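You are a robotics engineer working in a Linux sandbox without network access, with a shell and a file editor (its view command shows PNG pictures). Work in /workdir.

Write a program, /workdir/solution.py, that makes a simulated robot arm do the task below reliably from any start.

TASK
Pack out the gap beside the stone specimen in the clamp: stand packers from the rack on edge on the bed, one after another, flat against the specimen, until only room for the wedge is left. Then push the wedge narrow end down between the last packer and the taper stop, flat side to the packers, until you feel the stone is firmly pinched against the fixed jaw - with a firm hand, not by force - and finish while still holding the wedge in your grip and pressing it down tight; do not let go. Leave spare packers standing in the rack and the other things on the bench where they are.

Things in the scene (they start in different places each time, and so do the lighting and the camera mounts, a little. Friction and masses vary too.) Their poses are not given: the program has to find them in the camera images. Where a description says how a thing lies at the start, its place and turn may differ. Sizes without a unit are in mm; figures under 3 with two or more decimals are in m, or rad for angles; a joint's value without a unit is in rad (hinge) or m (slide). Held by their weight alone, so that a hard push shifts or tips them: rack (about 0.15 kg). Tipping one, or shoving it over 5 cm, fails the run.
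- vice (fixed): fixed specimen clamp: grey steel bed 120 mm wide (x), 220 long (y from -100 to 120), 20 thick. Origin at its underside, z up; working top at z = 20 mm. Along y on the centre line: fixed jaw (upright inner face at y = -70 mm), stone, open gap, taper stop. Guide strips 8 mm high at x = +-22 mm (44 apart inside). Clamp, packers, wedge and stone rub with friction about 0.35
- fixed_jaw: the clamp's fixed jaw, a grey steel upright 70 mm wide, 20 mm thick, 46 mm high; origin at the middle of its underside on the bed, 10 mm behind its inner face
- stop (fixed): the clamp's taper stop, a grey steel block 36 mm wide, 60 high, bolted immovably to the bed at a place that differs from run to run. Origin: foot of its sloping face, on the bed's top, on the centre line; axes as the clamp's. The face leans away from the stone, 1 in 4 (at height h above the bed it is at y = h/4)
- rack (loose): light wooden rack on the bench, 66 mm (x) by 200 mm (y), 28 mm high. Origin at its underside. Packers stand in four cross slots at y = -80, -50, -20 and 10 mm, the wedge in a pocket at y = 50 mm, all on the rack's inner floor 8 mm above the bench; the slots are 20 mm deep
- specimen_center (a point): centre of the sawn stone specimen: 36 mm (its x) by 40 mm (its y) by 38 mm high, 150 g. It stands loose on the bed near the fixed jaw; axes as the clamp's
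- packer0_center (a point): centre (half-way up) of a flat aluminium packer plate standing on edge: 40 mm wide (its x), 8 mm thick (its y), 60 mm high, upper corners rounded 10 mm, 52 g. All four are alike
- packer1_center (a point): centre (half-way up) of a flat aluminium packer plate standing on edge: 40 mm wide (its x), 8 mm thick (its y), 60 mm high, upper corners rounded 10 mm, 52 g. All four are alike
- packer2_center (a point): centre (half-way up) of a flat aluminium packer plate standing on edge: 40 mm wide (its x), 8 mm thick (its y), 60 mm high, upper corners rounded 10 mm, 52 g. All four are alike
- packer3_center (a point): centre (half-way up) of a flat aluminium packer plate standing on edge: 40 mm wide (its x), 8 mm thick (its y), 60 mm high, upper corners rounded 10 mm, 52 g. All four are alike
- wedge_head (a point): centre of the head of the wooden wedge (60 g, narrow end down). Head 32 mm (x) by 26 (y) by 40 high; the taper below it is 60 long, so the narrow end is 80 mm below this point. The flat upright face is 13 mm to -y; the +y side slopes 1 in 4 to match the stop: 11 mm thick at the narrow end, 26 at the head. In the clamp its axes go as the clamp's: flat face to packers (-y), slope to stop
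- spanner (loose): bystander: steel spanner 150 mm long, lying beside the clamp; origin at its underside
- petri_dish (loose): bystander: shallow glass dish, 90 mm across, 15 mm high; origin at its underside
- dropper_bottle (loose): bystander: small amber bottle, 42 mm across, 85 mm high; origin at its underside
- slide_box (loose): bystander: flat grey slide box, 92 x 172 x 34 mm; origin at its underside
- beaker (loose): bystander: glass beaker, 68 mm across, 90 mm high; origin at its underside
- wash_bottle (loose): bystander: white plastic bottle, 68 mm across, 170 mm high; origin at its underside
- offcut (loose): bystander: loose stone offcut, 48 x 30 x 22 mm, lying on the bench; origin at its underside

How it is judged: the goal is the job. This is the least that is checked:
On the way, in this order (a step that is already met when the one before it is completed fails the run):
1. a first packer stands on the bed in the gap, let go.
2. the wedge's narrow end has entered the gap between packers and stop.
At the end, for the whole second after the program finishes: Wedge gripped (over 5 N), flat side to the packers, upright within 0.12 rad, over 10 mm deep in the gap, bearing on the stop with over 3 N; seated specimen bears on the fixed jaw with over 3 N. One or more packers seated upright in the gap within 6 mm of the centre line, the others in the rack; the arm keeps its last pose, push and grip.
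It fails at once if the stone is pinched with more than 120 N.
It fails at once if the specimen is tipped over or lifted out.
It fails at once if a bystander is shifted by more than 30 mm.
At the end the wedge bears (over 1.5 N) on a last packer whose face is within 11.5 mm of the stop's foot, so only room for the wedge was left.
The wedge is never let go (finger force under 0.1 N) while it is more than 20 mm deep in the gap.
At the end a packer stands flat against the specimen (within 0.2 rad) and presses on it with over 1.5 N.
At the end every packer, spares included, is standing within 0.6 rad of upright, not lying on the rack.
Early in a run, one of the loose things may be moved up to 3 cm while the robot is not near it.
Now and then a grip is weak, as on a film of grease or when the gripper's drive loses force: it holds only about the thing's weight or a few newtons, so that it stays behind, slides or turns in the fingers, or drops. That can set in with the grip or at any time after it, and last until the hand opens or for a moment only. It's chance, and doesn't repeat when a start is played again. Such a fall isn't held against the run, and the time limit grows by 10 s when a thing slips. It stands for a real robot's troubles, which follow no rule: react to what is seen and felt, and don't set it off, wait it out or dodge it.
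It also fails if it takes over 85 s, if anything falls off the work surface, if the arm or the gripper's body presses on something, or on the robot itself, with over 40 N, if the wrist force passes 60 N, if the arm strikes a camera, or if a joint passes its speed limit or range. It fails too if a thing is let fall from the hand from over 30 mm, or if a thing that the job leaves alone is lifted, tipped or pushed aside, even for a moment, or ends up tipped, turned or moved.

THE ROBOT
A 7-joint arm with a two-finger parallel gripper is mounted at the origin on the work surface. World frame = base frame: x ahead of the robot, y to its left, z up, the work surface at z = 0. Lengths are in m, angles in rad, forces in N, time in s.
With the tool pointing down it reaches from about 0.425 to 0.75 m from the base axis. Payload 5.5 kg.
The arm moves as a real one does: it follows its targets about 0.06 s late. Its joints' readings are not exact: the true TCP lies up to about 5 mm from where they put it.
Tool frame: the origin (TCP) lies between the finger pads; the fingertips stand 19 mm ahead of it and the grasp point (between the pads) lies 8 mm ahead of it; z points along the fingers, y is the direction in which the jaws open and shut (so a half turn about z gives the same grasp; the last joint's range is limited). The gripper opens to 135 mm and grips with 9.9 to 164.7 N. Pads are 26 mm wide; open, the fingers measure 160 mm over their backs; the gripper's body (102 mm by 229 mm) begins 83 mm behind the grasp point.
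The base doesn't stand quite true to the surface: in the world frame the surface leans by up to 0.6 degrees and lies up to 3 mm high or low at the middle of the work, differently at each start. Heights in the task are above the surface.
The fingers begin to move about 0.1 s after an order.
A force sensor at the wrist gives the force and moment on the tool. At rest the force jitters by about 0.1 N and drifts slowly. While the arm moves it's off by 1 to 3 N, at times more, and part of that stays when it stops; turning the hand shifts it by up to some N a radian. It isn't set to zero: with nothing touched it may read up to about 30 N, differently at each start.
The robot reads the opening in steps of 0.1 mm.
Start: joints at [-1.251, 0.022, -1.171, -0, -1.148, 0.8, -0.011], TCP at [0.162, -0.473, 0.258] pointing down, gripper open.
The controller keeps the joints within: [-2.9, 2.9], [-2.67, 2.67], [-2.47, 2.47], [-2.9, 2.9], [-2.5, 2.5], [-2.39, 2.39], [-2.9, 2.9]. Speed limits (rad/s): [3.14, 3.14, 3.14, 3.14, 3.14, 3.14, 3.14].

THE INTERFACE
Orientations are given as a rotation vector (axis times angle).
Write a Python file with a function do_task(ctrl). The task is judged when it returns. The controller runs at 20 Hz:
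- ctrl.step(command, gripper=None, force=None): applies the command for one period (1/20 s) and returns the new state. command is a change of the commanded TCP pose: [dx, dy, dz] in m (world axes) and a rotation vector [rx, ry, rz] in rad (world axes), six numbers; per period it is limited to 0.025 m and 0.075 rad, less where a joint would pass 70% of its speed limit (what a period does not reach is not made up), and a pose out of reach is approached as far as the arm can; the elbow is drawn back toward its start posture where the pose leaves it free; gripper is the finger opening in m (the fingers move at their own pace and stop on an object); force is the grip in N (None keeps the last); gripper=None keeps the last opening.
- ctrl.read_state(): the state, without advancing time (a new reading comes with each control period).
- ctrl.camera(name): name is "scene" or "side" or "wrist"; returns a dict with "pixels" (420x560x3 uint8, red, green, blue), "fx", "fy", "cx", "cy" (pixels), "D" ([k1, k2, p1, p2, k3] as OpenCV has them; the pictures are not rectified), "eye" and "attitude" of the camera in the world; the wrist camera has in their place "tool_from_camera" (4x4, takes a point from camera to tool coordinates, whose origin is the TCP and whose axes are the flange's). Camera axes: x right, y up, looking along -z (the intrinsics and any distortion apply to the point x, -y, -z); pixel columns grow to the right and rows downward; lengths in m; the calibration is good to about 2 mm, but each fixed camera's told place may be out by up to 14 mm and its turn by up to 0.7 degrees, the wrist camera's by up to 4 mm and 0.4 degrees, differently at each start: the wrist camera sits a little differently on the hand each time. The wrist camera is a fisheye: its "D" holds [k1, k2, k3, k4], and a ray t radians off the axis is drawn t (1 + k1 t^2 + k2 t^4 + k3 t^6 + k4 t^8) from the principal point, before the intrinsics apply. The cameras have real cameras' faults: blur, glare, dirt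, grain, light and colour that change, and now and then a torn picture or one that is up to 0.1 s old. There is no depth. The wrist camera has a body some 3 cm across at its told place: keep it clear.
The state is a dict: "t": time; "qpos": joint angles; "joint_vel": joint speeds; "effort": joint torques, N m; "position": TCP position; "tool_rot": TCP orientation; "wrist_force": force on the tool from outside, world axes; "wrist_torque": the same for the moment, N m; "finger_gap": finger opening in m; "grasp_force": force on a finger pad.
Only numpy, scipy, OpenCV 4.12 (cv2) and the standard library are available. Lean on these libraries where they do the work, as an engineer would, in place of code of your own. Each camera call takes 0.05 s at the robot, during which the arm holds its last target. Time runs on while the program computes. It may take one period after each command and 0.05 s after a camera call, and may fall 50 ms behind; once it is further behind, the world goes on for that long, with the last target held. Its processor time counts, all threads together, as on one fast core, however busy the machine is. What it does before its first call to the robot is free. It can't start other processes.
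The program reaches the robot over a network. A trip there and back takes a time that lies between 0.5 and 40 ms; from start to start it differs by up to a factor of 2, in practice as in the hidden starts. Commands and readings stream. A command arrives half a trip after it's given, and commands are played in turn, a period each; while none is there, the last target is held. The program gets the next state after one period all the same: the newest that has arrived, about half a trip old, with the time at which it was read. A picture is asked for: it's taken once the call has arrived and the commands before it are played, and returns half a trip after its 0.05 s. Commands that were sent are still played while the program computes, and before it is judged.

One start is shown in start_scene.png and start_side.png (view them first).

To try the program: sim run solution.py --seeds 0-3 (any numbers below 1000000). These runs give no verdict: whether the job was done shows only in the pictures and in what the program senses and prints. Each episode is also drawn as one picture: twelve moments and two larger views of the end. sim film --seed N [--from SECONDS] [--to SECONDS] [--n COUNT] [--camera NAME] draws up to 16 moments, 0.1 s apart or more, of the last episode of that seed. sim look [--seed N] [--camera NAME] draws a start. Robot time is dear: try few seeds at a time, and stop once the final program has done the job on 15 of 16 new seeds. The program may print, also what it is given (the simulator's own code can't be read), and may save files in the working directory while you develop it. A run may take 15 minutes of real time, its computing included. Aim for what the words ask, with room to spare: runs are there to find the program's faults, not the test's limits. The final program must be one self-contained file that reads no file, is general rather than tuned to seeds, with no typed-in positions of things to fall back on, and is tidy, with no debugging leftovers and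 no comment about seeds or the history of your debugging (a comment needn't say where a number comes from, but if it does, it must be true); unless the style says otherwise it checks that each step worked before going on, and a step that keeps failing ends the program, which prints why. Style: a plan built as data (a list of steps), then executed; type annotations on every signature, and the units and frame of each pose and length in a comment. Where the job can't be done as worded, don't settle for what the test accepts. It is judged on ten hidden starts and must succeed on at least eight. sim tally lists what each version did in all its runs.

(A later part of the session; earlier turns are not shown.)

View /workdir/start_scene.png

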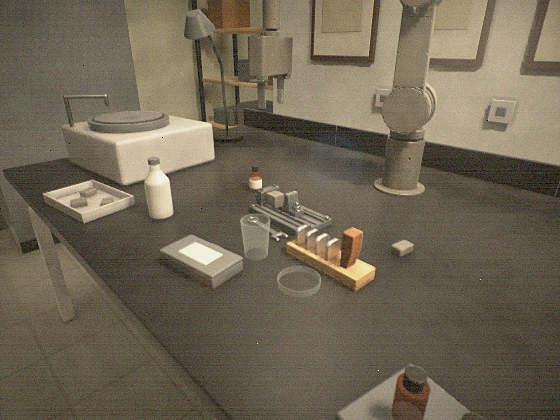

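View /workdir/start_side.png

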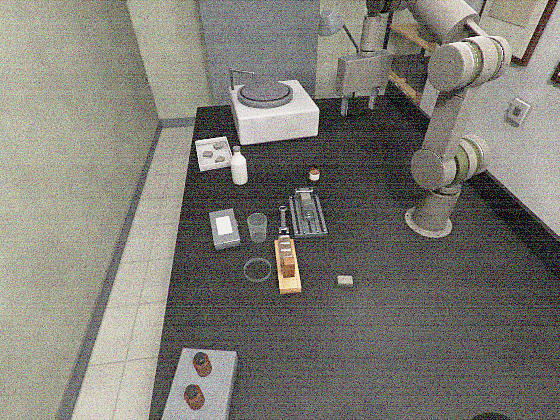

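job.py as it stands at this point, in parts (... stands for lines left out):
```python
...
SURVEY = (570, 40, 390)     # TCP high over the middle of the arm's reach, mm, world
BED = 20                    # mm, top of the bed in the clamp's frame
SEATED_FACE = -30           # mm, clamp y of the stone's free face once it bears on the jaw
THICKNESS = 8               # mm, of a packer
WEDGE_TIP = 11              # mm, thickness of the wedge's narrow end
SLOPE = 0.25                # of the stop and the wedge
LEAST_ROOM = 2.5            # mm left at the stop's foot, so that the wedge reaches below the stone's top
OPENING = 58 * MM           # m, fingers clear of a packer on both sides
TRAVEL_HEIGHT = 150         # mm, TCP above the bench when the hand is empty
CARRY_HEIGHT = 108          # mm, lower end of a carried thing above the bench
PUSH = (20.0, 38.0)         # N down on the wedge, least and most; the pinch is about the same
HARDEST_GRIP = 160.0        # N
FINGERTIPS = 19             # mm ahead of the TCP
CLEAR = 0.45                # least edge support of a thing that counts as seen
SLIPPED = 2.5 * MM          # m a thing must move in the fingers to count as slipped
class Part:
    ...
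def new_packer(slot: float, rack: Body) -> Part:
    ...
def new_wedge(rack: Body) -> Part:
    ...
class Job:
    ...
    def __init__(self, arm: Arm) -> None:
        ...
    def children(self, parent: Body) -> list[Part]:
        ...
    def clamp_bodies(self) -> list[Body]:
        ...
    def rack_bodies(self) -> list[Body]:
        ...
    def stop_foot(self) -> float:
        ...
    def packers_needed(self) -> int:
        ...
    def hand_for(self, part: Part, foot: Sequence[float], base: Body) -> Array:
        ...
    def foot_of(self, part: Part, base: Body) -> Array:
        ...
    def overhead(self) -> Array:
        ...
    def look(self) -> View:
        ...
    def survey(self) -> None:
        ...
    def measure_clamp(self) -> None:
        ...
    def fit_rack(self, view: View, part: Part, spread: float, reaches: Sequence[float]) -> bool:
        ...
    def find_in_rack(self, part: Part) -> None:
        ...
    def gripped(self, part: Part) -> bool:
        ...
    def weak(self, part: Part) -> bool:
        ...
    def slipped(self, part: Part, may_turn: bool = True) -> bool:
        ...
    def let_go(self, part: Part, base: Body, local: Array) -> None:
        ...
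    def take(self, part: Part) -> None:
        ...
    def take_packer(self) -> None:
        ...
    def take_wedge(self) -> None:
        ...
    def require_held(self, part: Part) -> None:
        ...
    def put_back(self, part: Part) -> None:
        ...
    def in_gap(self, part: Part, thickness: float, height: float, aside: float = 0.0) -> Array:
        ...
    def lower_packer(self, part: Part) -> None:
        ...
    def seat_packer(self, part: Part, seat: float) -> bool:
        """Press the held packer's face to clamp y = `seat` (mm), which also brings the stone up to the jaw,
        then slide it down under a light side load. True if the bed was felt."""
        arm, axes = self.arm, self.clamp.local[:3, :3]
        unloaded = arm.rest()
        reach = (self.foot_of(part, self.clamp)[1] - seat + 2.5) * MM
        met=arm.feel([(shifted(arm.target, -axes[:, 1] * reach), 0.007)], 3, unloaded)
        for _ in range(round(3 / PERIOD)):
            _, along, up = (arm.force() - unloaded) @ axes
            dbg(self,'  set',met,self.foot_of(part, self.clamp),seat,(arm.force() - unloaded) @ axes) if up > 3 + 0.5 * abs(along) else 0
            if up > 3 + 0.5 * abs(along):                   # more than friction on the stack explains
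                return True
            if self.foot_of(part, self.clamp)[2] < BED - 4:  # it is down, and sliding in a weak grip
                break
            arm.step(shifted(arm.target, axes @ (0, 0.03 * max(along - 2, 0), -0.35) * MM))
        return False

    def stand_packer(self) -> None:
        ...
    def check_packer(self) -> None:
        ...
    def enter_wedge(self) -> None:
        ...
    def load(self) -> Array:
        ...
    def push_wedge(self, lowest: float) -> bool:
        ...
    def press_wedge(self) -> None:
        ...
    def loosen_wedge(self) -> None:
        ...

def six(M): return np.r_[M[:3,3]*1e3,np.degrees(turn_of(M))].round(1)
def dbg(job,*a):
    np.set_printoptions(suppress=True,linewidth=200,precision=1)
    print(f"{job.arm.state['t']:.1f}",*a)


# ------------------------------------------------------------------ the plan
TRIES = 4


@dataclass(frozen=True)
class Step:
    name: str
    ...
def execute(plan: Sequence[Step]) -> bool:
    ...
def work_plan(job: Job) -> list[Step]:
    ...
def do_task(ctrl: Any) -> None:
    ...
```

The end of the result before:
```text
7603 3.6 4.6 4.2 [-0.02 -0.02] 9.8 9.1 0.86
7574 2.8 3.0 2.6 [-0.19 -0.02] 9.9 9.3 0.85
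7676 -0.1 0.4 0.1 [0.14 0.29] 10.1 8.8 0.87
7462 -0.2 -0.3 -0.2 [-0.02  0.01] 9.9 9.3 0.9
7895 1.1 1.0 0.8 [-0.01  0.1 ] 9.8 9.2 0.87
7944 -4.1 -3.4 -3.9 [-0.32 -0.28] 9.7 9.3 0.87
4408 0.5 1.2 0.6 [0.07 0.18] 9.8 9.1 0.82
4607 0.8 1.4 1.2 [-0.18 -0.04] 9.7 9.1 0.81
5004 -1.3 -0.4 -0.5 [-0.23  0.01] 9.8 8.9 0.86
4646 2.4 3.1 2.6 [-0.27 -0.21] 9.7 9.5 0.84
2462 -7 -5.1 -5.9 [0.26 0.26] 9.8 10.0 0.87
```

```bash
cd /workdir; cat > build.py <<'E'
import re
head='''"""Pack out the gap in a specimen clamp and drive the wedge home.

The wrist camera finds the clamp and the rack by fitting edge models of them to its pictures. The
width of the gap gives the number of packers. Each is gripped across its width, lowered into the gap
and set against the stack by touch. The wedge is then pushed down with a set force, and the program
ends still gripping it and pressing.
"""
'''
s=head+''.join(open(f).read() for f in ('vis.py','arm.py','job.py'))
i=s.index('def six(');j=s.index('# ------------------------------------------------------------------ the plan');s=s[:i]+s[j:]
s=re.sub(r'^ *dbg\(.*\n','',s,flags=re.M).replace('met=arm.feel','arm.feel')
open('solution.py','w').write(s)
E
python3 build.py; python3 -c "import solution"; awk 'length>120{print FILENAME": "FNR}' solution.py; wc -l solution.py; cat solution.py | sed -n '1,420p'
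```

```bash
cd /workdir; sleep 2; sed -n '421,900p' solution.py
```

```text
976 solution.py
"""Pack out the gap in a specimen clamp and drive the wedge home.

The wrist camera finds the clamp and the rack by fitting edge models of them to its pictures. The
width of the gap gives the number of packers. Each is gripped across its width, lowered into the gap
and set against the stack by touch. The wedge is then pushed down with a set force, and the program
ends still gripping it and pressing.
"""
from __future__ import annotations

from dataclasses import dataclass, field
from functools import partial
from typing import Any, Callable, Sequence

import cv2
import numpy as np
from scipy.optimize import least_squares
from scipy.spatial import ConvexHull
from scipy.spatial.transform import Rotation

cv2.setNumThreads(1)

Array = np.ndarray
MM = 1e-3

# ------------------------------------------------------------------ geometry
# A pose is a 4x4 matrix (m) that takes points from a thing's own frame to its parent's.


def pose(xyz: Sequence[float] = (0, 0, 0), rotvec: Sequence[float] = (0, 0, 0)) -> Array:
    """Pose from a position (m) and a rotation vector (rad), both in the parent frame."""
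    matrix = np.eye(4)
    matrix[:3, :3] = cv2.Rodrigues(np.array(rotvec, float))[0]
    matrix[:3, 3] = xyz
    return matrix


def apply(frame: Array, points: Array) -> Array:
    """Points (m) given in `frame`, expressed in its parent."""
    return points @ frame[:3, :3].T + frame[:3, 3]


def turn_of(frame: Array) -> Array:
    """Rotation vector (rad) of a pose."""
    return Rotation.from_matrix(frame[:3, :3]).as_rotvec()


def box(x: Sequence[float], y: Sequence[float], z: Sequence[float]) -> Array:
    """Corners of the box with these extents."""
    return np.array([(a, b, c) for a in x for b in y for c in z], float)


def prism(half_width: float, outline: Sequence[Sequence[float]]) -> Array:
    """Corners of a (y, z) outline drawn out along x."""
    return np.array([(x, y, z) for x in (-half_width, half_width) for y, z in outline], float)


# ------------------------------------------------------------------ models of the things
# An edge sample is a row: point (m), tangent, direction in which the picture channel falls,
# the normals of the two faces that meet there, channel, signed (1) or of either contrast (0).
# The builders take mm in the thing's own frame.
GREY, WOOD, RED, PALE, LIGHT = range(5)


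def line(a: Sequence[float], b: Sequence[float], falls: Sequence[float], channel: int = GREY,
         signed: bool = True, spacing: float = 5.0,
         faces: Sequence[float] = (0, 0, 0, 0, 0, 0)) -> Array:
    start, span = np.array(a, float), np.subtract(b, a)
    length = np.linalg.norm(span)
    count = max(1, round(length / spacing))
    return np.array([np.r_[(start + span * (k + 0.5) / count) * MM, span / length, falls, faces,
                           channel, signed] for k in range(count)])


def ring(centre: Sequence[float], radius: float, signed: bool, bright: bool = True) -> Array:
    """Rim of a level disc that is brighter or darker than its surroundings."""
    rows = []
    for angle in np.linspace(0, 2 * np.pi, 14, endpoint=False):
        out = np.array([np.cos(angle), np.sin(angle), 0.0])
        rows.append(np.r_[(centre + radius * out) * MM, -out[1], out[0], 0, out if bright else -out,
                          np.zeros(6), GREY, signed])
    return np.array(rows)


def outline(corners: Array, channel: int, signed: bool, spacing: float, creases: bool = False) -> Array:
    """Edges of a convex solid; without `creases` they count only where they bound its silhouette."""
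    hull = ConvexHull(corners)
    rows = []
    for i, neighbours in enumerate(hull.neighbors):
        for j in neighbours[neighbours > i]:
            first, second = hull.equations[i, :3], hull.equations[j, :3]
            if first @ second < 0.9999:
                a, b = corners[np.intersect1d(hull.simplices[i], hull.simplices[j])]
                rows.append(line(a, b, first + second, channel, signed, spacing,
                                 np.zeros(6) if creases else np.r_[first, second]))
    return np.vstack(rows)


def solid(corners: Array) -> Array:
    """Face planes (m) of a convex solid with corners in mm."""
    return np.unique(ConvexHull(corners * MM).equations.round(7), axis=0)


@dataclass(eq=False)
class Body:
    """A rigid thing: its pose in its parent (the world if None), its edges and what it hides."""
    local: Array
    parent: Body | None = None
    edges: Array = field(default_factory=lambda: np.zeros((0, 17)))
    solids: Sequence[Array] = ()

    def world(self) -> Array:
        return self.local if self.parent is None else self.parent.world() @ self.local


def clamp_edges() -> Array:
    """Bed with its dark slots, guide strips and bolt heads, and the fixed jaw."""
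    rows = [line((-60, y, 20), (60, y, 20), (0, np.sign(y), 0), signed=False) for y in (-100, 120)]
    for s in (-1, 1):
        rows += [line((s * 48, -80, 20), (s * 48, 100, 20), (-s, 0, 0), spacing=7),
                 line((s * 38, -95, 20), (s * 38, 116, 20), (s, 0, 0), spacing=7),
                 line((s * 4.5, 55, 20), (s * 4.5, 116, 20), (-s, 0, 0)),
                 line((s * 22, -65, 28), (s * 22, 118, 28), (-s, 0, 0), spacing=12),
                 line((s * 27, -65, 28), (s * 27, 118, 28), (s, 0, 0), spacing=12),
                 ring(np.array([s * 52, -88, 24]), 5.6, True), ring(np.array([s * 52, 108, 24]), 5.6, True),
                 ring(np.array([s * 24, -80, 68]), 4.8, True, bright=False)]
    return np.vstack(rows)


JAW = box((-35, 35), (-90, -70), (20, 66))
STOP_BLOCK = prism(18, [(0, 0), (15, 60), (27, 60), (27, 0)])
STOP_HEEL = box((-17, 17), (27, 55), (0, 16))
STONE = box((-18, 18), (-20, 20), (-19, 19))
RACK = box((-33, 33), (-100, 100), (0, 28))
WEDGE = prism(16, [(-13, 20), (13, 20), (13, -20), (-2, -80), (-13, -80)])
PACKER_RIM = [(-20, -30), (-20, 20), (-18.7, 25), (-15, 28.7), (-10, 30),
              (10, 30), (15, 28.7), (18.7, 25), (20, 20), (20, -30)]      # (x, z)
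PACKER = np.array([(x, y, z) for x, z in PACKER_RIM for y in (-4, 4)], float)


def rack_end_edges() -> Array:
    return np.vstack([line((-31, s * 100, 28), (31, s * 100, 28), (0, s, 0), PALE, spacing=3) for s in (-1, 1)])


def stone_edges() -> Array:
    """The stone's top, which is brighter than its sides and the steel around it."""
    return np.vstack([line((-16, s * 19.4, 19), (16, s * 19.4, 19), (0, s, 0), spacing=2) for s in (-1, 1)]
                     + [line((s * 17.4, -18, 19), (s * 17.4, 18, 19), (s, 0, 0)) for s in (-1, 1)])


def packer_edges(among_wood: bool) -> Array:
    """The top band of a packer. In the rack it is grey against the wood that the faces mirror;
    elsewhere only its brightness sets it off, and the lower edge may show too."""
    channel = WOOD if among_wood else GREY
    rows = [line((a[0], y, a[1]), (b[0], y, b[1]), (0, -y, 0), channel, among_wood, 2)
            for a, b in zip(PACKER_RIM[2:7], PACKER_RIM[3:8]) for y in (-4, 4)]
    if among_wood:
        rows += [line((x, -3, 22), (x, 3, 22), (-x, 0, 0), WOOD, True, 1.5) for x in (-19.8, 19.8)]
    else:
        rows.append(line((-20, -4, -30), (20, -4, -30), (0, 0, -1), GREY, False, 2))
    return np.vstack(rows)


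def held_wedge_edges() -> Array:
    """The lines across the wedge that show between the fingers: its narrow end, both sides of the
    bright seam under its head, and the front and back of its top."""
    lines = [(-13, -80, -1, WOOD, True), (-13, -21.6, -1, GREY, True), (-13, -18.4, 1, GREY, True),
             (-13, 20, -1, GREY, False), (13, 20, 1, RED, True)]
    return np.vstack([line((-14, y, z), (14, y, z), (0, 0, falls), channel, signed, 2)
                      for y, z, falls, channel, signed in lines])


# ------------------------------------------------------------------ pictures
class View:
    """One wrist picture with the hand's pose when it was taken."""

    def __init__(self, shot: dict[str, Any], hand: Array, gap: float, mount: Body) -> None:
        # hand: TCP pose in the world; gap: finger opening, m; mount: camera pose in the tool frame
        self.hand, self.mount = Body(hand), mount
        self.focal = np.array([shot["fx"], shot["fy"]])
        self.centre = np.array([shot["cx"], shot["cy"]])
        self.fisheye = np.r_[np.asarray(shot["D"])[3::-1], 1.0]
        self.pixels = shot["pixels"]
        red, green, blue = cv2.split(cv2.GaussianBlur(self.pixels.astype(np.float32), (0, 0), 0.7))
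        total = red + green + blue
        light = cv2.blur(total, (21, 21)) + 45
        grey, wood = total / light, 4 * (red - blue) / light
        self.channels = {GREY: grey,                                             # against its surroundings
                         WOOD: wood,                                             # warm against grey
                         RED: 8 * (red - green - 0.45 * (green - blue)) / light,  # the wedge against the rack
                         PALE: wood + 0.6 * grey,                                # the rack, even if overexposed
                         LIGHT: total}
        half = gap / 2 / MM
        self.hand.solids = [solid(box((-23, 23), (-130, 130), (-150, -75)))] + [
            solid(box((-15, 15), (s * (half + 0.3), s * (half + 16)), (-80, 21))) for s in (-1, 1)]

    def camera(self) -> Array:
        return self.hand.local @ self.mount.local

    def project(self, points: Array) -> Array:
        """Pixels of world points (m)."""
        camera = self.camera()
        seen = (points - camera[:3, 3]) @ camera[:3, :3] * (1, -1, -1)
        radius = np.hypot(seen[..., 0], seen[..., 1]) + 1e-12
        angle = np.arctan2(radius, seen[..., 2])
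        scale = angle * np.polyval(self.fisheye, angle ** 2) / radius
        return seen[..., :2] * scale[..., None] * self.focal + self.centre

    def sample(self, channel: int, pixels: Array) -> Array:
        return cv2.remap(self.channels[channel], pixels.astype(np.float32), None, cv2.INTER_LINEAR,
                         borderMode=cv2.BORDER_REPLICATE)

    def in_sight(self, points: Array, bodies: Sequence[Body]) -> Array:
        """Which world points (m) lie in the picture, hidden neither by the hand nor by `bodies`."""
        pixels = self.project(points)
        clear = np.all((pixels > 5) & (pixels < np.array(self.pixels.shape[1::-1]) - 6), axis=1)
        for body in (self.hand, *bodies):
            to_body = np.linalg.inv(body.world())
            ends, eye = apply(to_body, points), apply(to_body, self.camera()[:3, 3])
            for planes in body.solids:
                outside = planes[:, :3] @ eye + planes[:, 3] + 0.3 * MM
                rate = (ends - eye) @ planes[:, :3].T + 1e-12
                crossing = -outside / rate
                enter = np.where(rate < 0, crossing, 0).max(axis=1)
                leave = np.where(rate > 0, crossing, 1).min(axis=1)
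                clear &= enter >= np.minimum(leave, 1)
        return clear

    def edge_profiles(self, body: Body, bodies: Sequence[Body], reach: float
                      ) -> tuple[Array, Array, Array, Array]:
        """For each visible edge sample of `body`: its row, pixel and normal in the picture, and the
        contrast found at half-pixel steps up to `reach` pixels either way along that normal."""
        frame, rows = body.world(), body.edges
        to_eye = apply(np.linalg.inv(frame), self.camera()[:3, 3]) - rows[:, :3]
        bounding = (rows[:, 9:12] * to_eye).sum(1) * (rows[:, 12:15] * to_eye).sum(1) <= 0
        rows = rows[bounding & self.in_sight(apply(frame, rows[:, :3]), bodies)]
        steps = np.arange(-reach - 0.5, reach + 0.75, 0.5)
        pixels = self.project(apply(frame, rows[:, :3]))
        along = self.project(apply(frame, rows[:, :3] + rows[:, 3:6] * MM)) - pixels
        falls = self.project(apply(frame, rows[:, :3] + rows[:, 6:9] * 0.1 * MM)) - pixels
        along /= np.linalg.norm(along, axis=1, keepdims=True) + 1e-9
        normals = along[:, ::-1] * (1, -1)
        normals *= np.where((normals * falls).sum(1) < 0, -1, 1)[:, None]
        values = np.zeros((len(rows), len(steps)))
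        for channel in np.unique(rows[:, 15]).astype(int):
            pick = rows[:, 15] == channel
            grid = pixels[pick, None] + normals[pick, None] * steps[:, None]
            values[pick] = np.mean([self.sample(channel, grid + k * along[pick, None])
                                    for k in (-1.3, 0, 1.3)], axis=0)
        contrast = values[:, :-2] - values[:, 2:]
        return rows, pixels, normals, np.where(rows[:, 16:] > 0, contrast, np.abs(contrast))


EDGE_CONTRAST = 0.04   # change of a channel per pixel that counts as half a clear edge


def clearness(contrast: Array) -> Array:
    """Contrast squeezed into -1..1."""
    return contrast / (np.abs(contrast) + EDGE_CONTRAST)


def support(views: Sequence[View], body: Body, bodies: Sequence[Body]) -> float:
    """How clearly the pictures show the edges of `body` where it is believed to be, 0..1."""
    found = np.concatenate([view.edge_profiles(body, bodies, 0.5)[3].max(axis=1) for view in views])
    return float(clearness(found).sum() / max(len(found), 10))


def sweep(views: Sequence[View], body: Body, bodies: Sequence[Body], shifts: Sequence[Array],
          by: Body | None = None) -> None:
    """Move `body` by whichever of `shifts` (poses in its own frame, m) the pictures support best,
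    going by its own edges or by those of its child `by`."""
    start, scores = body.local, []
    for shift in shifts:
        body.local = start @ shift
        scores.append(support(views, by or body, bodies))
    body.local = start @ shifts[int(np.argmax(scores))]


def along_y(first: float, last: float, step: float) -> list[Array]:
    """Shifts along a thing's own y, given in mm."""
    return [pose((0, y * MM, 0)) for y in np.arange(first, last, step)]


def fit(views: Sequence[View], bodies: Sequence[Body], free: dict[Body, Sequence[float]],
        reaches: Sequence[float]) -> None:
    """Adjust the poses in `free` until the edges of `bodies` lie on those in the pictures.

    `free` gives the spread expected of each pose in its own frame: x, y, z (mm) and turns about them
    (degrees), 0 where it cannot vary. `reaches` is the search distance (pixels) of each round."""
    spread = np.array(list(free.values()), float) * np.repeat([MM, np.pi / 180], 3)
    varies = spread > 0
    starts = [body.local for body in free]

    def place(values: Array) -> None:
        change = np.zeros_like(spread)
        change[varies] = values * spread[varies]
        for body, start, six in zip(free, starts, change):
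            body.local = start @ pose(six[:3], six[3:])

    def misses(values: Array) -> Array:
        place(values)
        frames = {body: body.world() for body in bodies}
        parts = [values]
        for view, matches, targets, normals, weights in pairs:
            points = np.vstack([apply(frames[body], own) for body, own in matches])
            miss = ((view.project(points) - targets) * normals).sum(1) / tolerance
            parts.append(weights * np.sign(miss) * np.sqrt(np.log1p(miss ** 2)))
        return np.concatenate(parts)

    values = np.zeros(varies.sum())
    for reach in reaches:
        tolerance, pairs = max(0.5, reach / 4), []
        for view in views:
            matches, found = [], []
            for body in bodies:
                rows, pixels, normals, contrast = view.edge_profiles(body, bodies, reach)
                steps = np.arange(-reach, reach + 0.25, 0.5)
                best = np.argmax(contrast * np.exp(-0.5 * (steps / reach) ** 2), axis=1)
                inner = np.clip(best, 1, len(steps) - 2)
                left, peak, right = (contrast[np.arange(len(rows)), inner + k] for k in (-1, 0, 1))
                between = np.clip((right - left) / np.maximum(2 * (2 * peak - left - right), 1e-6), -1, 1)
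                targets = pixels + normals * (steps[inner] + 0.5 * between)[:, None]
                matches.append((body, rows[:, :3]))
                found.append((targets, normals, np.maximum(clearness(peak), 0) * (best == inner)))
            pairs.append((view, matches, *map(np.concatenate, zip(*found))))
        values = least_squares(misses, values, method="lm", max_nfev=4 * (len(values) + 1), ftol=1e-3).x
        place(values)


# ------------------------------------------------------------------ first sighting from high up
PLAN_STEP = 2.5 * MM                                   # cell of the top-down plan of the bench
PLAN_X, PLAN_Y = (0.25, 0.85), (-0.45, 0.50)           # its extent: the arm's reach and a margin, m, world


def plan_of(view: View, height: float) -> tuple[dict[int, Array], Array]:
    """The channels as seen straight down on the level `height` (m, world), and where they are valid."""
    x, y = np.meshgrid(np.arange(*PLAN_X, PLAN_STEP), np.arange(*PLAN_Y, PLAN_STEP))
    points = np.dstack([x, y, np.full_like(x, height)])
    pixels = view.project(points)
    valid = view.in_sight(points.reshape(-1, 3), ()).reshape(x.shape)
    return {channel: view.sample(channel, pixels) for channel in view.channels}, valid


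def best_match(plan: Array, paint: Callable[[Array, Array], Array], yaws: Array) -> Array:
    """World pose on the bench at which the pattern `paint(x, y)` (mm, own frame) fits the plan best."""
    half = round(0.135 / PLAN_STEP)
    x, y = np.meshgrid(*2 * [np.arange(-half, half + 1) * PLAN_STEP / MM])
    best_score, best_pose = -np.inf, np.eye(4)
    for yaw in yaws:
        pattern = paint(x * np.cos(yaw) + y * np.sin(yaw), y * np.cos(yaw) - x * np.sin(yaw))
        scores = cv2.filter2D(plan.astype(np.float32), -1, pattern.astype(np.float32),
                              borderType=cv2.BORDER_CONSTANT)
        _, score, _, (column, row) = cv2.minMaxLoc(scores)
        if score > best_score:
            best_score = score
            best_pose = pose((PLAN_X[0] + column * PLAN_STEP, PLAN_Y[0] + row * PLAN_STEP, 0), (0, 0, yaw))
    return best_pose


def band(value: Array, low: float, high: float) -> Array:
    """1 between the limits (mm), 0 outside, with soft sides."""
    return np.clip(np.minimum(value - low, high - value) / 3 + 0.5, 0, 1)


def paint_clamp(x: Array, y: Array) -> Array:
    side = np.abs(x)
    rails = band(side, 48, 58) + 0.6 * band(side, 23, 38) - 1.5 * band(side, 38, 48) - 0.4 * band(side, 62, 72)
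    middle = 0.4 * band(side, 5, 18) - 1.2 * band(side, -5, 4.5)
    bolts = sum(band(np.hypot(side - 52, y - at), -5, 5.5) for at in (-88, 108))
    return rails * band(y, -100, 120) + middle * band(y, 65, 120) + 2 * bolts


def paint_rack(x: Array, y: Array) -> Array:
    """The far end is left out: the wedge's head may hide it."""
    return 2 * band(x, -33, 33) * band(y, -100, 70) - band(x, -55, 55) * band(y, -135, 70)


def sight_clamp(view: View) -> Array:
    """Rough world pose of the clamp, from the stripes of its bed."""
    channels, valid = plan_of(view, 20 * MM)
    detail = channels[GREY] - cv2.GaussianBlur(channels[GREY], (0, 0), 4)
    return best_match(np.tanh(detail / 0.12) * valid, paint_clamp, np.radians(np.arange(-60, 61, 2.5)))


def sight_rack(view: View) -> Array:
    """Rough world pose of the rack, from the colour and brightness of its wood."""
    channels, valid = plan_of(view, 28 * MM)
    wood = np.clip(channels[WOOD] - np.median(channels[WOOD][valid]), 0, 0.4)
    wood += 0.4 * np.clip(channels[LIGHT] / np.median(channels[LIGHT][valid]) - 1, 0, 0.6)
    wood = cv2.morphologyEx(wood, cv2.MORPH_CLOSE, np.ones((7, 7)))       # fills in the packers' tops
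    return best_match(wood * valid, paint_rack, np.radians(np.arange(-60, 61, 2.5)))


# ------------------------------------------------------------------ the arm
PERIOD = 0.05          # s
TURN_RATE = 1.4        # rad/s
TURN_ACCELERATION = 5  # rad/s^2
BUMP_FORCE = 22.0      # N at the wrist that ends a free move


class Failed(Exception):
    """A step did not work; the message says why."""


def require(condition: bool, complaint: str) -> None:
    if not condition:
        raise Failed(complaint)


def hand_over(frame: Array, xyz: Sequence[float], quarter_turns: int = 3) -> Array:
    """World pose of the TCP at `xyz` (mm, in `frame`), pointing down. At three quarter turns the jaws
    close along the frame's x and the camera is on its -y side."""
    return frame @ pose(np.multiply(xyz, MM), (0, 0, quarter_turns * np.pi / 2)) @ pose(rotvec=(np.pi, 0, 0))


def shifted(frame: Array, offset: Array) -> Array:
    """The pose moved by `offset` (m, parent axes)."""
    return pose(offset) @ frame


def raised(frame: Array, height: float) -> Array:
```

```text
    """The world pose moved up by `height` mm."""
    return shifted(frame, np.array([0, 0, height * MM]))


class Arm:
    """Motion, touch and pictures. Goals are TCP poses in the world."""

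    def __init__(self, ctrl: Any) -> None:
        self.ctrl = ctrl
        self.state = ctrl.read_state()
        self.target = self.hand()
        self.idle_force = self.force()                                           # reading with nothing touched
        self.mount = Body(np.array(ctrl.camera("wrist")["tool_from_camera"]))    # camera in the tool frame

    def hand(self) -> Array:
        return pose(self.state["position"], self.state["tool_rot"])

    def force(self) -> Array:
        """Wrist force with its unknown offset, N, world axes."""
        return np.array(self.state["wrist_force"])

    def step(self, goal: Array | None = None, gripper: float | None = None, force: float | None = None) -> None:
        goal = self.target if goal is None else goal
        command = np.r_[goal[:3, 3] - self.target[:3, 3], turn_of(goal @ np.linalg.inv(self.target))]
        self.state = self.ctrl.step(command, gripper=gripper, force=force)
        self.target = goal

    def rest(self) -> Array:
        """Wait until the hand is still; returns the mean wrist force meanwhile (N, world axes)."""
        places, forces = [np.array(self.state["position"])], []
        while len(forces) < 3 or (np.linalg.norm(places[-1] - places[-3]) > 0.4 * MM and len(forces) < 12):
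            self.step()
            places.append(np.array(self.state["position"]))
            forces.append(self.force())
        return np.mean(forces[-2:], axis=0)

    def move(self, *goals: Array, speed: float = 0.45, acceleration: float = 1.5) -> None:
        """Move through free space by way of `goals`, rounding the corners; m/s and m/s^2 at most."""
        legs, begin, origin, start = [], 0.0, self.target, self.target
        harmless = np.array([self.idle_force, self.force()])
        for goal in goals:
            span, turn = goal[:3, 3] - start[:3, 3], turn_of(goal @ np.linalg.inv(start))
            length, angle = np.linalg.norm(span), np.linalg.norm(turn)
            cruise = max(length / speed, angle / TURN_RATE, np.sqrt(length / acceleration), PERIOD)
            ramp = min(cruise, max(length / cruise / acceleration, angle / cruise / TURN_ACCELERATION, PERIOD))
            if legs:
                begin -= min(ramp, legs[-1][-1])
            legs.append((span, turn, begin, cruise, ramp))
            start, begin = goal, begin + cruise + ramp
        for now in np.arange(1, np.ceil(begin / PERIOD) + 1) * PERIOD:
            via = origin
            for span, turn, since, cruise, ramp in legs:    # each leg: speed up, cruise, slow down
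                share = np.maximum(now - since - np.array([0, ramp, cruise, cruise + ramp]), 0) ** 2 \
                    @ (1, -1, -1, 1) / (2 * cruise * ramp)
                place = via[:3, 3] + span * share
                via = pose(rotvec=turn * share) @ via
                via[:3, 3] = place
            self.step(via)
            if np.linalg.norm(self.force() - harmless, axis=1).min() > BUMP_FORCE:
                self.step(self.hand())
                raise Failed("the hand bumped into something")

    def feel(self, legs: Sequence[tuple[Array, float]], limit: float, unloaded: Array) -> bool:
        """Shift to each goal's position at its speed (m/s); True if stopped by a force that opposes
        the move with more than `limit` (N) over the reading `unloaded`."""
        shifts, start = [], self.target[:3, 3]
        for goal, speed in legs:
            span, start = goal[:3, 3] - start, goal[:3, 3]
            count = max(1, int(np.ceil(np.linalg.norm(span) / speed / PERIOD)))
            shifts += count * [span / count]
        way = start - self.target[:3, 3]
        way /= max(np.linalg.norm(way), 1e-9)
        for shift in shifts + 2 * [np.zeros(3)]:            # the arm follows two periods late
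            self.step(shifted(self.target, shift))
            if (unloaded - self.force()) @ way > limit:
                lead = (self.target[:3, 3] - self.hand()[:3, 3]) @ way
                self.step(shifted(self.target, -way * max(lead, 0)))
                return True
        return False

    def fingers(self, opening: float, force: float) -> None:
        """Open or close to `opening` (m) with `force` (N) and wait for the fingers to stop."""
        gaps = []
        while len(gaps) < 5 or (abs(gaps[-1] - gaps[-2]) > 1.0 * MM and len(gaps) < 30):
            self.step(gripper=opening, force=force)
            gaps.append(self.state["finger_gap"])

    def look(self) -> View:
        self.rest()
        shot = self.ctrl.camera("wrist")
        self.state = self.ctrl.read_state()
        return View(shot, self.hand(), self.state["finger_gap"], self.mount)


# ------------------------------------------------------------------ the job
SURVEY = (570, 40, 390)     # TCP high over the middle of the arm's reach, mm, world
BED = 20                    # mm, top of the bed in the clamp's frame
SEATED_FACE = -30           # mm, clamp y of the stone's free face once it bears on the jaw
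THICKNESS = 8               # mm, of a packer
WEDGE_TIP = 11              # mm, thickness of the wedge's narrow end
SLOPE = 0.25                # of the stop and the wedge
LEAST_ROOM = 2.5            # mm left at the stop's foot, so that the wedge reaches below the stone's top
OPENING = 58 * MM           # m, fingers clear of a packer on both sides
TRAVEL_HEIGHT = 150         # mm, TCP above the bench when the hand is empty
CARRY_HEIGHT = 108          # mm, lower end of a carried thing above the bench
PUSH = (20.0, 38.0)         # N down on the wedge, least and most; the pinch is about the same
HARDEST_GRIP = 160.0        # N
FINGERTIPS = 19             # mm ahead of the TCP
CLEAR = 0.45                # least edge support of a thing that counts as seen
SLIPPED = 2.5 * MM          # m a thing must move in the fingers to count as slipped


@dataclass(eq=False)
class Part:
    """A thing the robot carries. Lengths are in mm in the thing's own frame."""
    name: str
    body: Body
    width: float                    # between the pads
    foot: Sequence[float]           # lower edge of its flat face, the one that goes towards the stone
    grip_at: Sequence[float]        # TCP when gripped
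    grip_force: float               # N
    play: Sequence[float]           # spread of its pose in the rack: mm and degrees
    rack_edges: Array
    free_edges: Array
    in_rack: Array                  # pose in the rack's frame where it was last seen standing, m


def new_packer(slot: float, rack: Body) -> Part:
    """The packer in the slot at rack y = `slot` mm. The grip is set back so that the pads do not
    reach past the face that goes against the stack."""
    edges, home = packer_edges(True), pose((0, slot * MM, 38 * MM))
    return Part("packer", Body(home, rack, edges, [solid(PACKER)]), 40, (0, -4, -30), (0, 10, 16), 40,
                (1, 1, 0, 0, 0, 0), edges, packer_edges(False), home)


def new_wedge(rack: Body) -> Part:
    """Its narrow end stands in the middle of the pocket, which puts the head 7.5 mm further on."""
    edges, home = outline(WEDGE, RED, True, 3), pose((0, 57.5 * MM, 88 * MM))
    return Part("wedge", Body(home, rack, edges, [solid(WEDGE)]), 32, (0, -13, -80), (0, 0, 7), 70,
                (1, 1.5, 0, 0.5, 0, 0), edges, held_wedge_edges(), home)


class Job:
    """What is known of the scene, and the actions the plan is made of. Each action checks its own
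    outcome, raises Failed if that is not what it should be, and can be run again afterwards."""

    def __init__(self, arm: Arm) -> None:
        self.arm = arm
        self.clamp = Body(np.eye(4), None, clamp_edges(), [solid(JAW)])
        self.stone = Body(np.eye(4), self.clamp, stone_edges(), [solid(STONE)])
        self.stop = Body(np.eye(4), self.clamp,
                         np.vstack([outline(piece, GREY, False, 4, True) for piece in (STOP_BLOCK, STOP_HEEL)]),
                         [solid(STOP_BLOCK), solid(STOP_HEEL)])
        self.rack = Body(np.eye(4), None, outline(RACK, PALE, True, 5), [solid(RACK)])
        self.rack_ends = Body(np.eye(4), self.rack, rack_end_edges())
        # Taken from the wedge's side first, which keeps the set-back pads clear of the next packer.
        self.packers = [new_packer(slot, self.rack) for slot in (10, -20, -50, -80)]
        self.wedge = new_wedge(self.rack)
        self.in_hand = Body(np.eye(4))      # parent of whatever is gripped; follows the hand
        self.face = float(SEATED_FACE)      # mm, clamp y of the face the next thing goes against
        self.rack_level_known = False       # whether the rack's height has been checked by touch
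        self.unloaded = np.zeros(3)         # N, world: wrist reading with the wedge hanging free

    # ---- what is known
    def children(self, parent: Body) -> list[Part]:
        return [part for part in (*self.packers, self.wedge) if part.body.parent is parent]

    def clamp_bodies(self) -> list[Body]:
        return [self.clamp, self.stone, self.stop] + [part.body for part in self.children(self.clamp)]

    def rack_bodies(self) -> list[Body]:
        return [self.rack, self.rack_ends] + [part.body for part in self.children(self.rack)]

    def stop_foot(self) -> float:
        """mm, clamp y."""
        return self.stop.local[1, 3] / MM

    def packers_needed(self) -> int:
        return int((self.stop_foot() - SEATED_FACE - LEAST_ROOM) // THICKNESS)

    def hand_for(self, part: Part, foot: Sequence[float], base: Body) -> Array:
        """World TCP pose that holds the part upright with its foot at `foot` (mm, frame of `base`)."""
        return base.local @ pose(np.subtract(foot, part.foot) * MM) @ np.linalg.inv(part.body.local)

    def foot_of(self, part: Part, base: Body) -> Array:
        """Where the held part's foot is now: mm, frame of `base`."""
        held = np.linalg.inv(base.local) @ self.arm.hand() @ part.body.local
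        return apply(held, np.multiply(part.foot, MM)) / MM

    def overhead(self) -> Array:
        """World TCP pose straight above the hand at which it, and what it holds, clears everything."""
        heights = [CARRY_HEIGHT + part.grip_at[2] - part.foot[2] for part in self.children(self.in_hand)]
        return raised(self.arm.target, max(max(heights, default=TRAVEL_HEIGHT) - self.arm.target[2, 3] / MM, 0))

    def look(self) -> View:
        view = self.arm.look()
        self.in_hand.local = view.hand.local
        return view

    # ---- finding things
    def survey(self) -> None:
        """Find the clamp and the rack roughly."""
        self.arm.move(hand_over(np.eye(4), SURVEY, 2))
        view = self.look()
        self.clamp.local, self.rack.local = sight_clamp(view), sight_rack(view)
        fit([view], [self.clamp], {self.clamp: (5, 5, 2, 0.1, 0.1, 3)}, (5, 3))
        sweep([view], self.clamp, (), along_y(-24, 25, 1))                       # along its stripes
        fit([view], self.rack_bodies(), {self.rack: (8, 8, 2, 0.1, 0.1, 3)}, (8, 5, 3))
        require(support([view], self.clamp, ()) > CLEAR, "the clamp is not to be seen")
        require(support([view], self.rack, self.rack_bodies()) > 0.25, "the rack is not to be seen")

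    def measure_clamp(self) -> None:
        """Three pictures with the hand turned about one point give the clamp, the gap and also
        how the camera sits on the hand."""
        views = []
        for quarter_turns in (1, 2, 3):
            self.arm.move(hand_over(self.clamp.local, (0, 0, 130), quarter_turns))
            views.append(self.look())
        mount, bodies = self.arm.mount, self.clamp_bodies()
        self.stone.local = pose((0, (SEATED_FACE - 20) * MM, (BED + 19) * MM))
        self.stop.local = pose((0, SEATED_FACE * MM, BED * MM))
        fit(views, [self.clamp], {self.clamp: (5, 5, 3, 0.5, 0.5, 3), mount: (3, 3, 3, 0.3, 0.3, 0.3)}, (10, 6, 4))
        sweep(views, self.stop, bodies, along_y(8, 46, 0.7))
        sweep(views, self.stone, bodies, along_y(0, 12, 1))
        fit(views, bodies, {self.clamp: (2, 2, 2, 0.5, 0.5, 1), mount: (2, 2, 2, 0.25, 0.25, 0.25),
                            self.stop: (0, 2, 0, 0, 0, 0), self.stone: (2, 2, 0, 0, 0, 3),
                            **{view.hand: (0.2, 0.2, 0.2, 0.03, 0.03, 0.03) for view in views}}, (3, 2))
        fit(views[-1:], [self.clamp], {self.clamp: (0, 0, 2, 0, 0, 0)}, (2,))   # height, as the working view has it
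        require(min(support([view], self.clamp, bodies) for view in views) > CLEAR, "the clamp is not clear to see")
        require(support(views, self.stop, bodies) > CLEAR, "the stop is not clear to see")
        require(support(views, self.stone, bodies) > CLEAR, "the stone is not clear to see")
        require(1 <= self.packers_needed() <= len(self.packers), "the gap cannot be packed with the packers at hand")
        self.face = max(self.stone.local[1, 3] / MM + 20, SEATED_FACE)

    def fit_rack(self, view: View, part: Part, spread: float, reaches: Sequence[float]) -> bool:
        """Fit the rack, which may be `spread` mm out, and the part in it to the picture;
        True if the rack is then clear to see."""
        bodies, rise = self.rack_bodies(), 0 if self.rack_level_known else spread
        bench = pose(self.rack.local[:3, 3], turn_of(self.clamp.local))          # it leans as the clamp does
        self.rack.local = bench @ pose(rotvec=(0, 0, turn_of(np.linalg.inv(bench) @ self.rack.local)[2]))
        fit([view], bodies, {self.rack: (spread, spread, rise, 0, 0, 2), part.body: part.play}, reaches)
        return support([view], self.rack, bodies) > CLEAR

    def find_in_rack(self, part: Part) -> None:
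        """Look at the rack afresh, since it may have been moved, and at the part standing in it."""
        self.arm.step(gripper=OPENING)
        believed, bodies = self.rack.local, self.rack_bodies()
        for height in (175, 175, 240):                      # a picture may be torn or washed out
            self.arm.move(self.overhead(), hand_over(believed, (0, 40, height)))
            view = self.look()
            for afresh in (False, True):
                self.rack.local, part.body.local = believed, part.in_rack
                if afresh:
                    self.rack.local = raised(sight_rack(view), believed[2, 3] / MM)
                    sweep([view], self.rack, bodies, along_y(-45, 46, 1), by=self.rack_ends)
                # The ends tell a true fit from one that is a whole slot out.
                if self.fit_rack(view, part, 4, (8, 4, 2)) and support([view], self.rack_ends, bodies) > 0.58:
                    return
        self.rack.local, part.body.local = believed, part.in_rack
        raise Failed("the rack is not clear to see")

    # ---- gripping
    def gripped(self, part: Part) -> bool:
        state = self.arm.state
        return abs(state["finger_gap"] / MM - part.width) < 2 and state["grasp_force"] > 0.1

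    def weak(self, part: Part) -> bool:
        """Whether the pads press with much less than the force ordered."""
        return self.arm.state["grasp_force"] < 0.75 * part.grip_force

    def slipped(self, part: Part, may_turn: bool = True) -> bool:
        """Look at the held part; if it has moved in the fingers, find where it hangs now.
        It takes two pictures to say so, since one may be torn or washed out."""
        body, before = part.body, part.body.local
        bodies = [body, self.rack, *self.clamp_bodies()]
        pivot = pose((0, 0, part.grip_at[2] * MM))
        ends = np.array([part.foot, part.grip_at]) * MM
        sightings = 0
        for _ in range(3):
            views = [self.look()]
            expected = support(views, body, bodies)
            if expected < 0.5:
                sweep(views, body, bodies,
                      [pose((0, 0, z * MM)) @ pivot @ pose(rotvec=(turn, 0, 0)) @ np.linalg.inv(pivot)
                       for z in np.arange(-24, 13, 1.2) for turn in np.arange(-4, 5) * 0.04 if may_turn or turn == 0])
            fit(views, [body], {body: (0.3, 0.5, 1, 1.5 * may_turn, 0, 0)}, (3, 2))
            moved = np.linalg.norm(apply(body.local, ends) - apply(before, ends), axis=1).max()
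            found = support(views, body, bodies)
            elsewhere = moved > SLIPPED and found > max(expected + 0.12, 0.4)
            sightings += elsewhere
            if sightings == 2:
                return True
            body.local = before
            if (found > 0.4 and not elsewhere) or not self.gripped(part):
                break
        return False

    def let_go(self, part: Part, base: Body, local: Array) -> None:
        """Open the hand; the part is then at `local` (m) in the frame of `base`."""
        self.arm.fingers(OPENING, part.grip_force)
        part.body.parent, part.body.local = base, local
        part.body.edges = part.rack_edges if base is self.rack else part.free_edges

    def take(self, part: Part) -> None:
        """Grip the part in the rack, lift it a little and see that it comes along."""
        arm, body = self.arm, part.body
        self.find_in_rack(part)
        grip = hand_over(self.rack.local @ pose(body.local[:3, 3]), part.grip_at)
        arm.move(raised(grip, 60), grip, speed=0.25)
        arm.fingers(10 * MM, part.grip_force)
        view = self.look()
        require(self.gripped(part), f"the fingers did not close on the {part.name}")
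        believed = self.rack.local, body.local
        if not self.fit_rack(view, part, 1, (3, 2)):
            self.rack.local, body.local = believed
        part.in_rack = body.local
        body.local, body.parent = np.linalg.inv(view.hand.local) @ body.world(), self.in_hand
        body.local[1, 3] = 0                                # the jaws centre it
        if part is self.wedge:
            body.edges = part.free_edges
        if not self.weak(part):
            arm.move(raised(grip, 13), speed=0.06)
        if self.weak(part) or self.slipped(part, may_turn=False) or self.weak(part):
            if self.gripped(part):
                arm.move(grip, speed=0.04)
            self.let_go(part, self.rack, part.in_rack)
            raise Failed(f"the grip on the {part.name} does not hold")
        body.edges = part.free_edges

    def take_packer(self) -> None:
        if not self.children(self.in_hand):
            spares = [part for part in self.children(self.rack) if part is not self.wedge]
            require(bool(spares), "no packer is left in the rack")
            self.take(spares[0])

    def take_wedge(self) -> None:
        if not self.children(self.in_hand):
            self.take(self.wedge)

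    def require_held(self, part: Part) -> None:
        """A lost packer is given up for a spare; the wedge is looked for in its pocket."""
        if not self.gripped(part):
            self.let_go(part, self.rack if part is self.wedge else Body(np.eye(4)), part.in_rack)
            raise Failed(f"the {part.name} fell out of the hand")

    def put_back(self, part: Part) -> None:
        """Return the held part to its place in the rack, to be gripped afresh."""
        arm, rack = self.arm, self.rack
        x, y, floor = apply(part.in_rack, np.multiply(part.foot, MM)) / MM
        arm.move(self.overhead(), self.hand_for(part, (x, y, CARRY_HEIGHT), rack),
                 self.hand_for(part, (x, y, floor + 45), rack), acceleration=1.0)
        for _ in range(2):
            self.slipped(part)
            self.require_held(part)
            arm.move(self.hand_for(part, (x, y, floor + 27), rack))
            arm.feel([(self.hand_for(part, (x, y, floor), rack), 0.025)], 4, arm.rest())
            self.slipped(part)
            if self.foot_of(part, rack)[2] < floor + 8:
                return self.let_go(part, rack, part.in_rack)
            arm.move(raised(arm.target, 20))
        raise Failed(f"the {part.name} will not go back into the rack")

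    # ---- packing
    def in_gap(self, part: Part, thickness: float, height: float, aside: float = 0.0) -> Array:
        """World TCP pose that holds the part's foot, `thickness` mm thick, `height` mm above the bed and
        `aside` mm off the centre line, clear of both the stack and the stop."""
        slack = self.stop_foot() + SLOPE * height - self.face - thickness
        return self.hand_for(part, (aside, self.face + min(slack / 2, 1.5 + height / 25), BED + height), self.clamp)

    def lower_packer(self, part: Part) -> None:
        """Bring the held packer down between the guide strips to just above the bed."""
        arm = self.arm
        for aside in (0, 1.5, -1.5, 3, -3):
            height = self.foot_of(part, self.clamp)[2] - BED
            if aside:
                arm.move(self.in_gap(part, THICKNESS, height, aside))
            legs = [(self.in_gap(part, THICKNESS, low, aside), speed)
                    for low, speed in ((68, 0.07), (12, 0.04), (3, 0.02)) if low < height]
            blocked = arm.feel(legs, 5, arm.rest())
            if not blocked or not self.gripped(part) or self.foot_of(part, self.clamp)[2] < BED + 5:
                return                                      # the strips would have stopped it at 8 mm
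            arm.move(raised(arm.target, 6))
            self.slipped(part)
        raise Failed("the packer will not go down into the gap")

    def seat_packer(self, part: Part, seat: float) -> bool:
        """Press the held packer's face to clamp y = `seat` (mm), which also brings the stone up to the jaw,
        then slide it down under a light side load. True if the bed was felt."""
        arm, axes = self.arm, self.clamp.local[:3, :3]
        unloaded = arm.rest()
        reach = (self.foot_of(part, self.clamp)[1] - seat + 2.5) * MM
        arm.feel([(shifted(arm.target, -axes[:, 1] * reach), 0.007)], 3, unloaded)
        for _ in range(round(3 / PERIOD)):
            _, along, up = (arm.force() - unloaded) @ axes
            if up > 3 + 0.5 * abs(along):                   # more than friction on the stack explains
                return True
            if self.foot_of(part, self.clamp)[2] < BED - 4:  # it is down, and sliding in a weak grip
                break
            arm.step(shifted(arm.target, axes @ (0, 0.03 * max(along - 2, 0), -0.35) * MM))
        return False

    def stand_packer(self) -> None:
        """Carry the held packer over, stand it against the stack and let go."""
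        arm, (part,) = self.arm, self.children(self.in_hand)
        seat = SEATED_FACE + THICKNESS * len(self.children(self.clamp))
        arm.move(self.overhead(), self.in_gap(part, THICKNESS, CARRY_HEIGHT - BED - 4))
        slipped = self.slipped(part)
        self.require_held(part)
        if slipped:
            print("The packer has slipped in the fingers; allowing for it.")
            arm.move(self.in_gap(part, THICKNESS, 74))
        self.lower_packer(part)
        if self.gripped(part) and self.seat_packer(part, seat):
            early = self.foot_of(part, self.clamp)[2] - BED
            require(early < 6, "the packer has landed on a guide strip")
            if not slipped and not self.rack_level_known:   # it was gripped that much higher than believed
                self.rack.local, self.rack_level_known = raised(self.rack.local, -np.clip(early, -2, 4)), True
        self.let_go(part, self.clamp, pose((0, (seat + THICKNESS / 2) * MM, (BED + 30) * MM)))
        self.face = seat + THICKNESS
        arm.move(self.overhead())

    def check_packer(self) -> None:
        """See that the last packer stands where it was put."""
        body = self.children(self.clamp)[-1].body
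        views, bodies, put = [self.look()], self.clamp_bodies(), body.local
        fit(views, bodies, {views[0].hand: (0.5, 0.5, 0.5, 0.05, 0.05, 0.05), body: (1, 1.5, 0, 0, 0, 0)}, (4, 2))
        seen = support(views, body, bodies) > 0.4
        body.local = put
        require(seen, "the packer is not standing against the stack")

    # ---- wedging
    def enter_wedge(self) -> None:
        """Bring the narrow end into the gap, flat side close to the packers."""
        arm, wedge = self.arm, self.wedge
        x, y, z = self.foot_of(wedge, self.clamp)
        if abs(x) < 5 and abs(y - self.face) < 6 and z < BED + 50:
            return
        arm.move(self.overhead(), self.in_gap(wedge, WEDGE_TIP, CARRY_HEIGHT - BED - 4))
        gripped_as = wedge.body.local
        self.slipped(wedge)
        self.require_held(wedge)
        change = np.linalg.inv(gripped_as) @ wedge.body.local                     # a slight lean is only allowed for
        if self.weak(wedge) or np.linalg.norm(change[:3, 3]) > SLIPPED or np.linalg.norm(turn_of(change)) > 0.07:
            self.put_back(wedge)
            raise Failed("the grip on the wedge gave way")
        self.unloaded = arm.rest()
        legs = [(self.in_gap(wedge, WEDGE_TIP, 68), 0.07), (self.in_gap(wedge, WEDGE_TIP, 48), 0.035)]
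        require(not arm.feel(legs, 5, self.unloaded), "the wedge will not enter the gap")

    def load(self) -> Array:
        """Force on the wedge: N, clamp axes."""
        return (self.arm.force() - self.unloaded) @ self.clamp.local[:3, :3]

    def push_wedge(self, lowest: float) -> bool:
        """Push down while yielding sideways, so that the wedge finds its own seat. True once the push is
        firm and steady; False if the grip fades or the narrow end should be below `lowest` mm above the bed."""
        arm, steady = self.arm, 0
        for _ in range(round(8 / PERIOD)):
            across, along, up = self.load()
            sink = np.interp(up, (3, 8, PUSH[0], PUSH[0] + 2, PUSH[1] - 3, PUSH[1]),
                             (0.4, 0.12, 0.03, 0, 0, -0.1))                        # mm per period
            slide = SLOPE * sink if along < -1.5 else 0                            # it rides down the stop's face
            give = np.clip((0.015 * across, 0.02 * along - slide, -sink), -0.4, 0.4)
            arm.step(shifted(arm.target, self.clamp.local[:3, :3] @ give * MM))
            steady = steady + 1 if PUSH[0] < up < PUSH[1] and abs(along) < 4 else 0
            if steady >= 8 or self.weak(self.wedge) or self.foot_of(self.wedge, self.clamp)[2] < BED + lowest:
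                break
        return steady >= 8

    def press_wedge(self) -> None:
        """Drive the wedge home by feel. If it keeps sliding in the fingers, draw it out for a fresh grip."""
        arm, wedge = self.arm, self.wedge
        seat = (WEDGE_TIP - (self.stop_foot() - self.face)) / SLOPE               # mm above the bed
        if self.foot_of(wedge, self.clamp)[2] > BED + seat + 7 and not self.weak(wedge):
            near = self.hand_for(wedge, (0, self.face + 0.5, BED + seat + 6), self.clamp)
            arm.feel([(near, 0.03)], 3, self.unloaded)
        slides = 0
        for _ in range(3):
            if self.weak(wedge) or slides == 2:
                break
```

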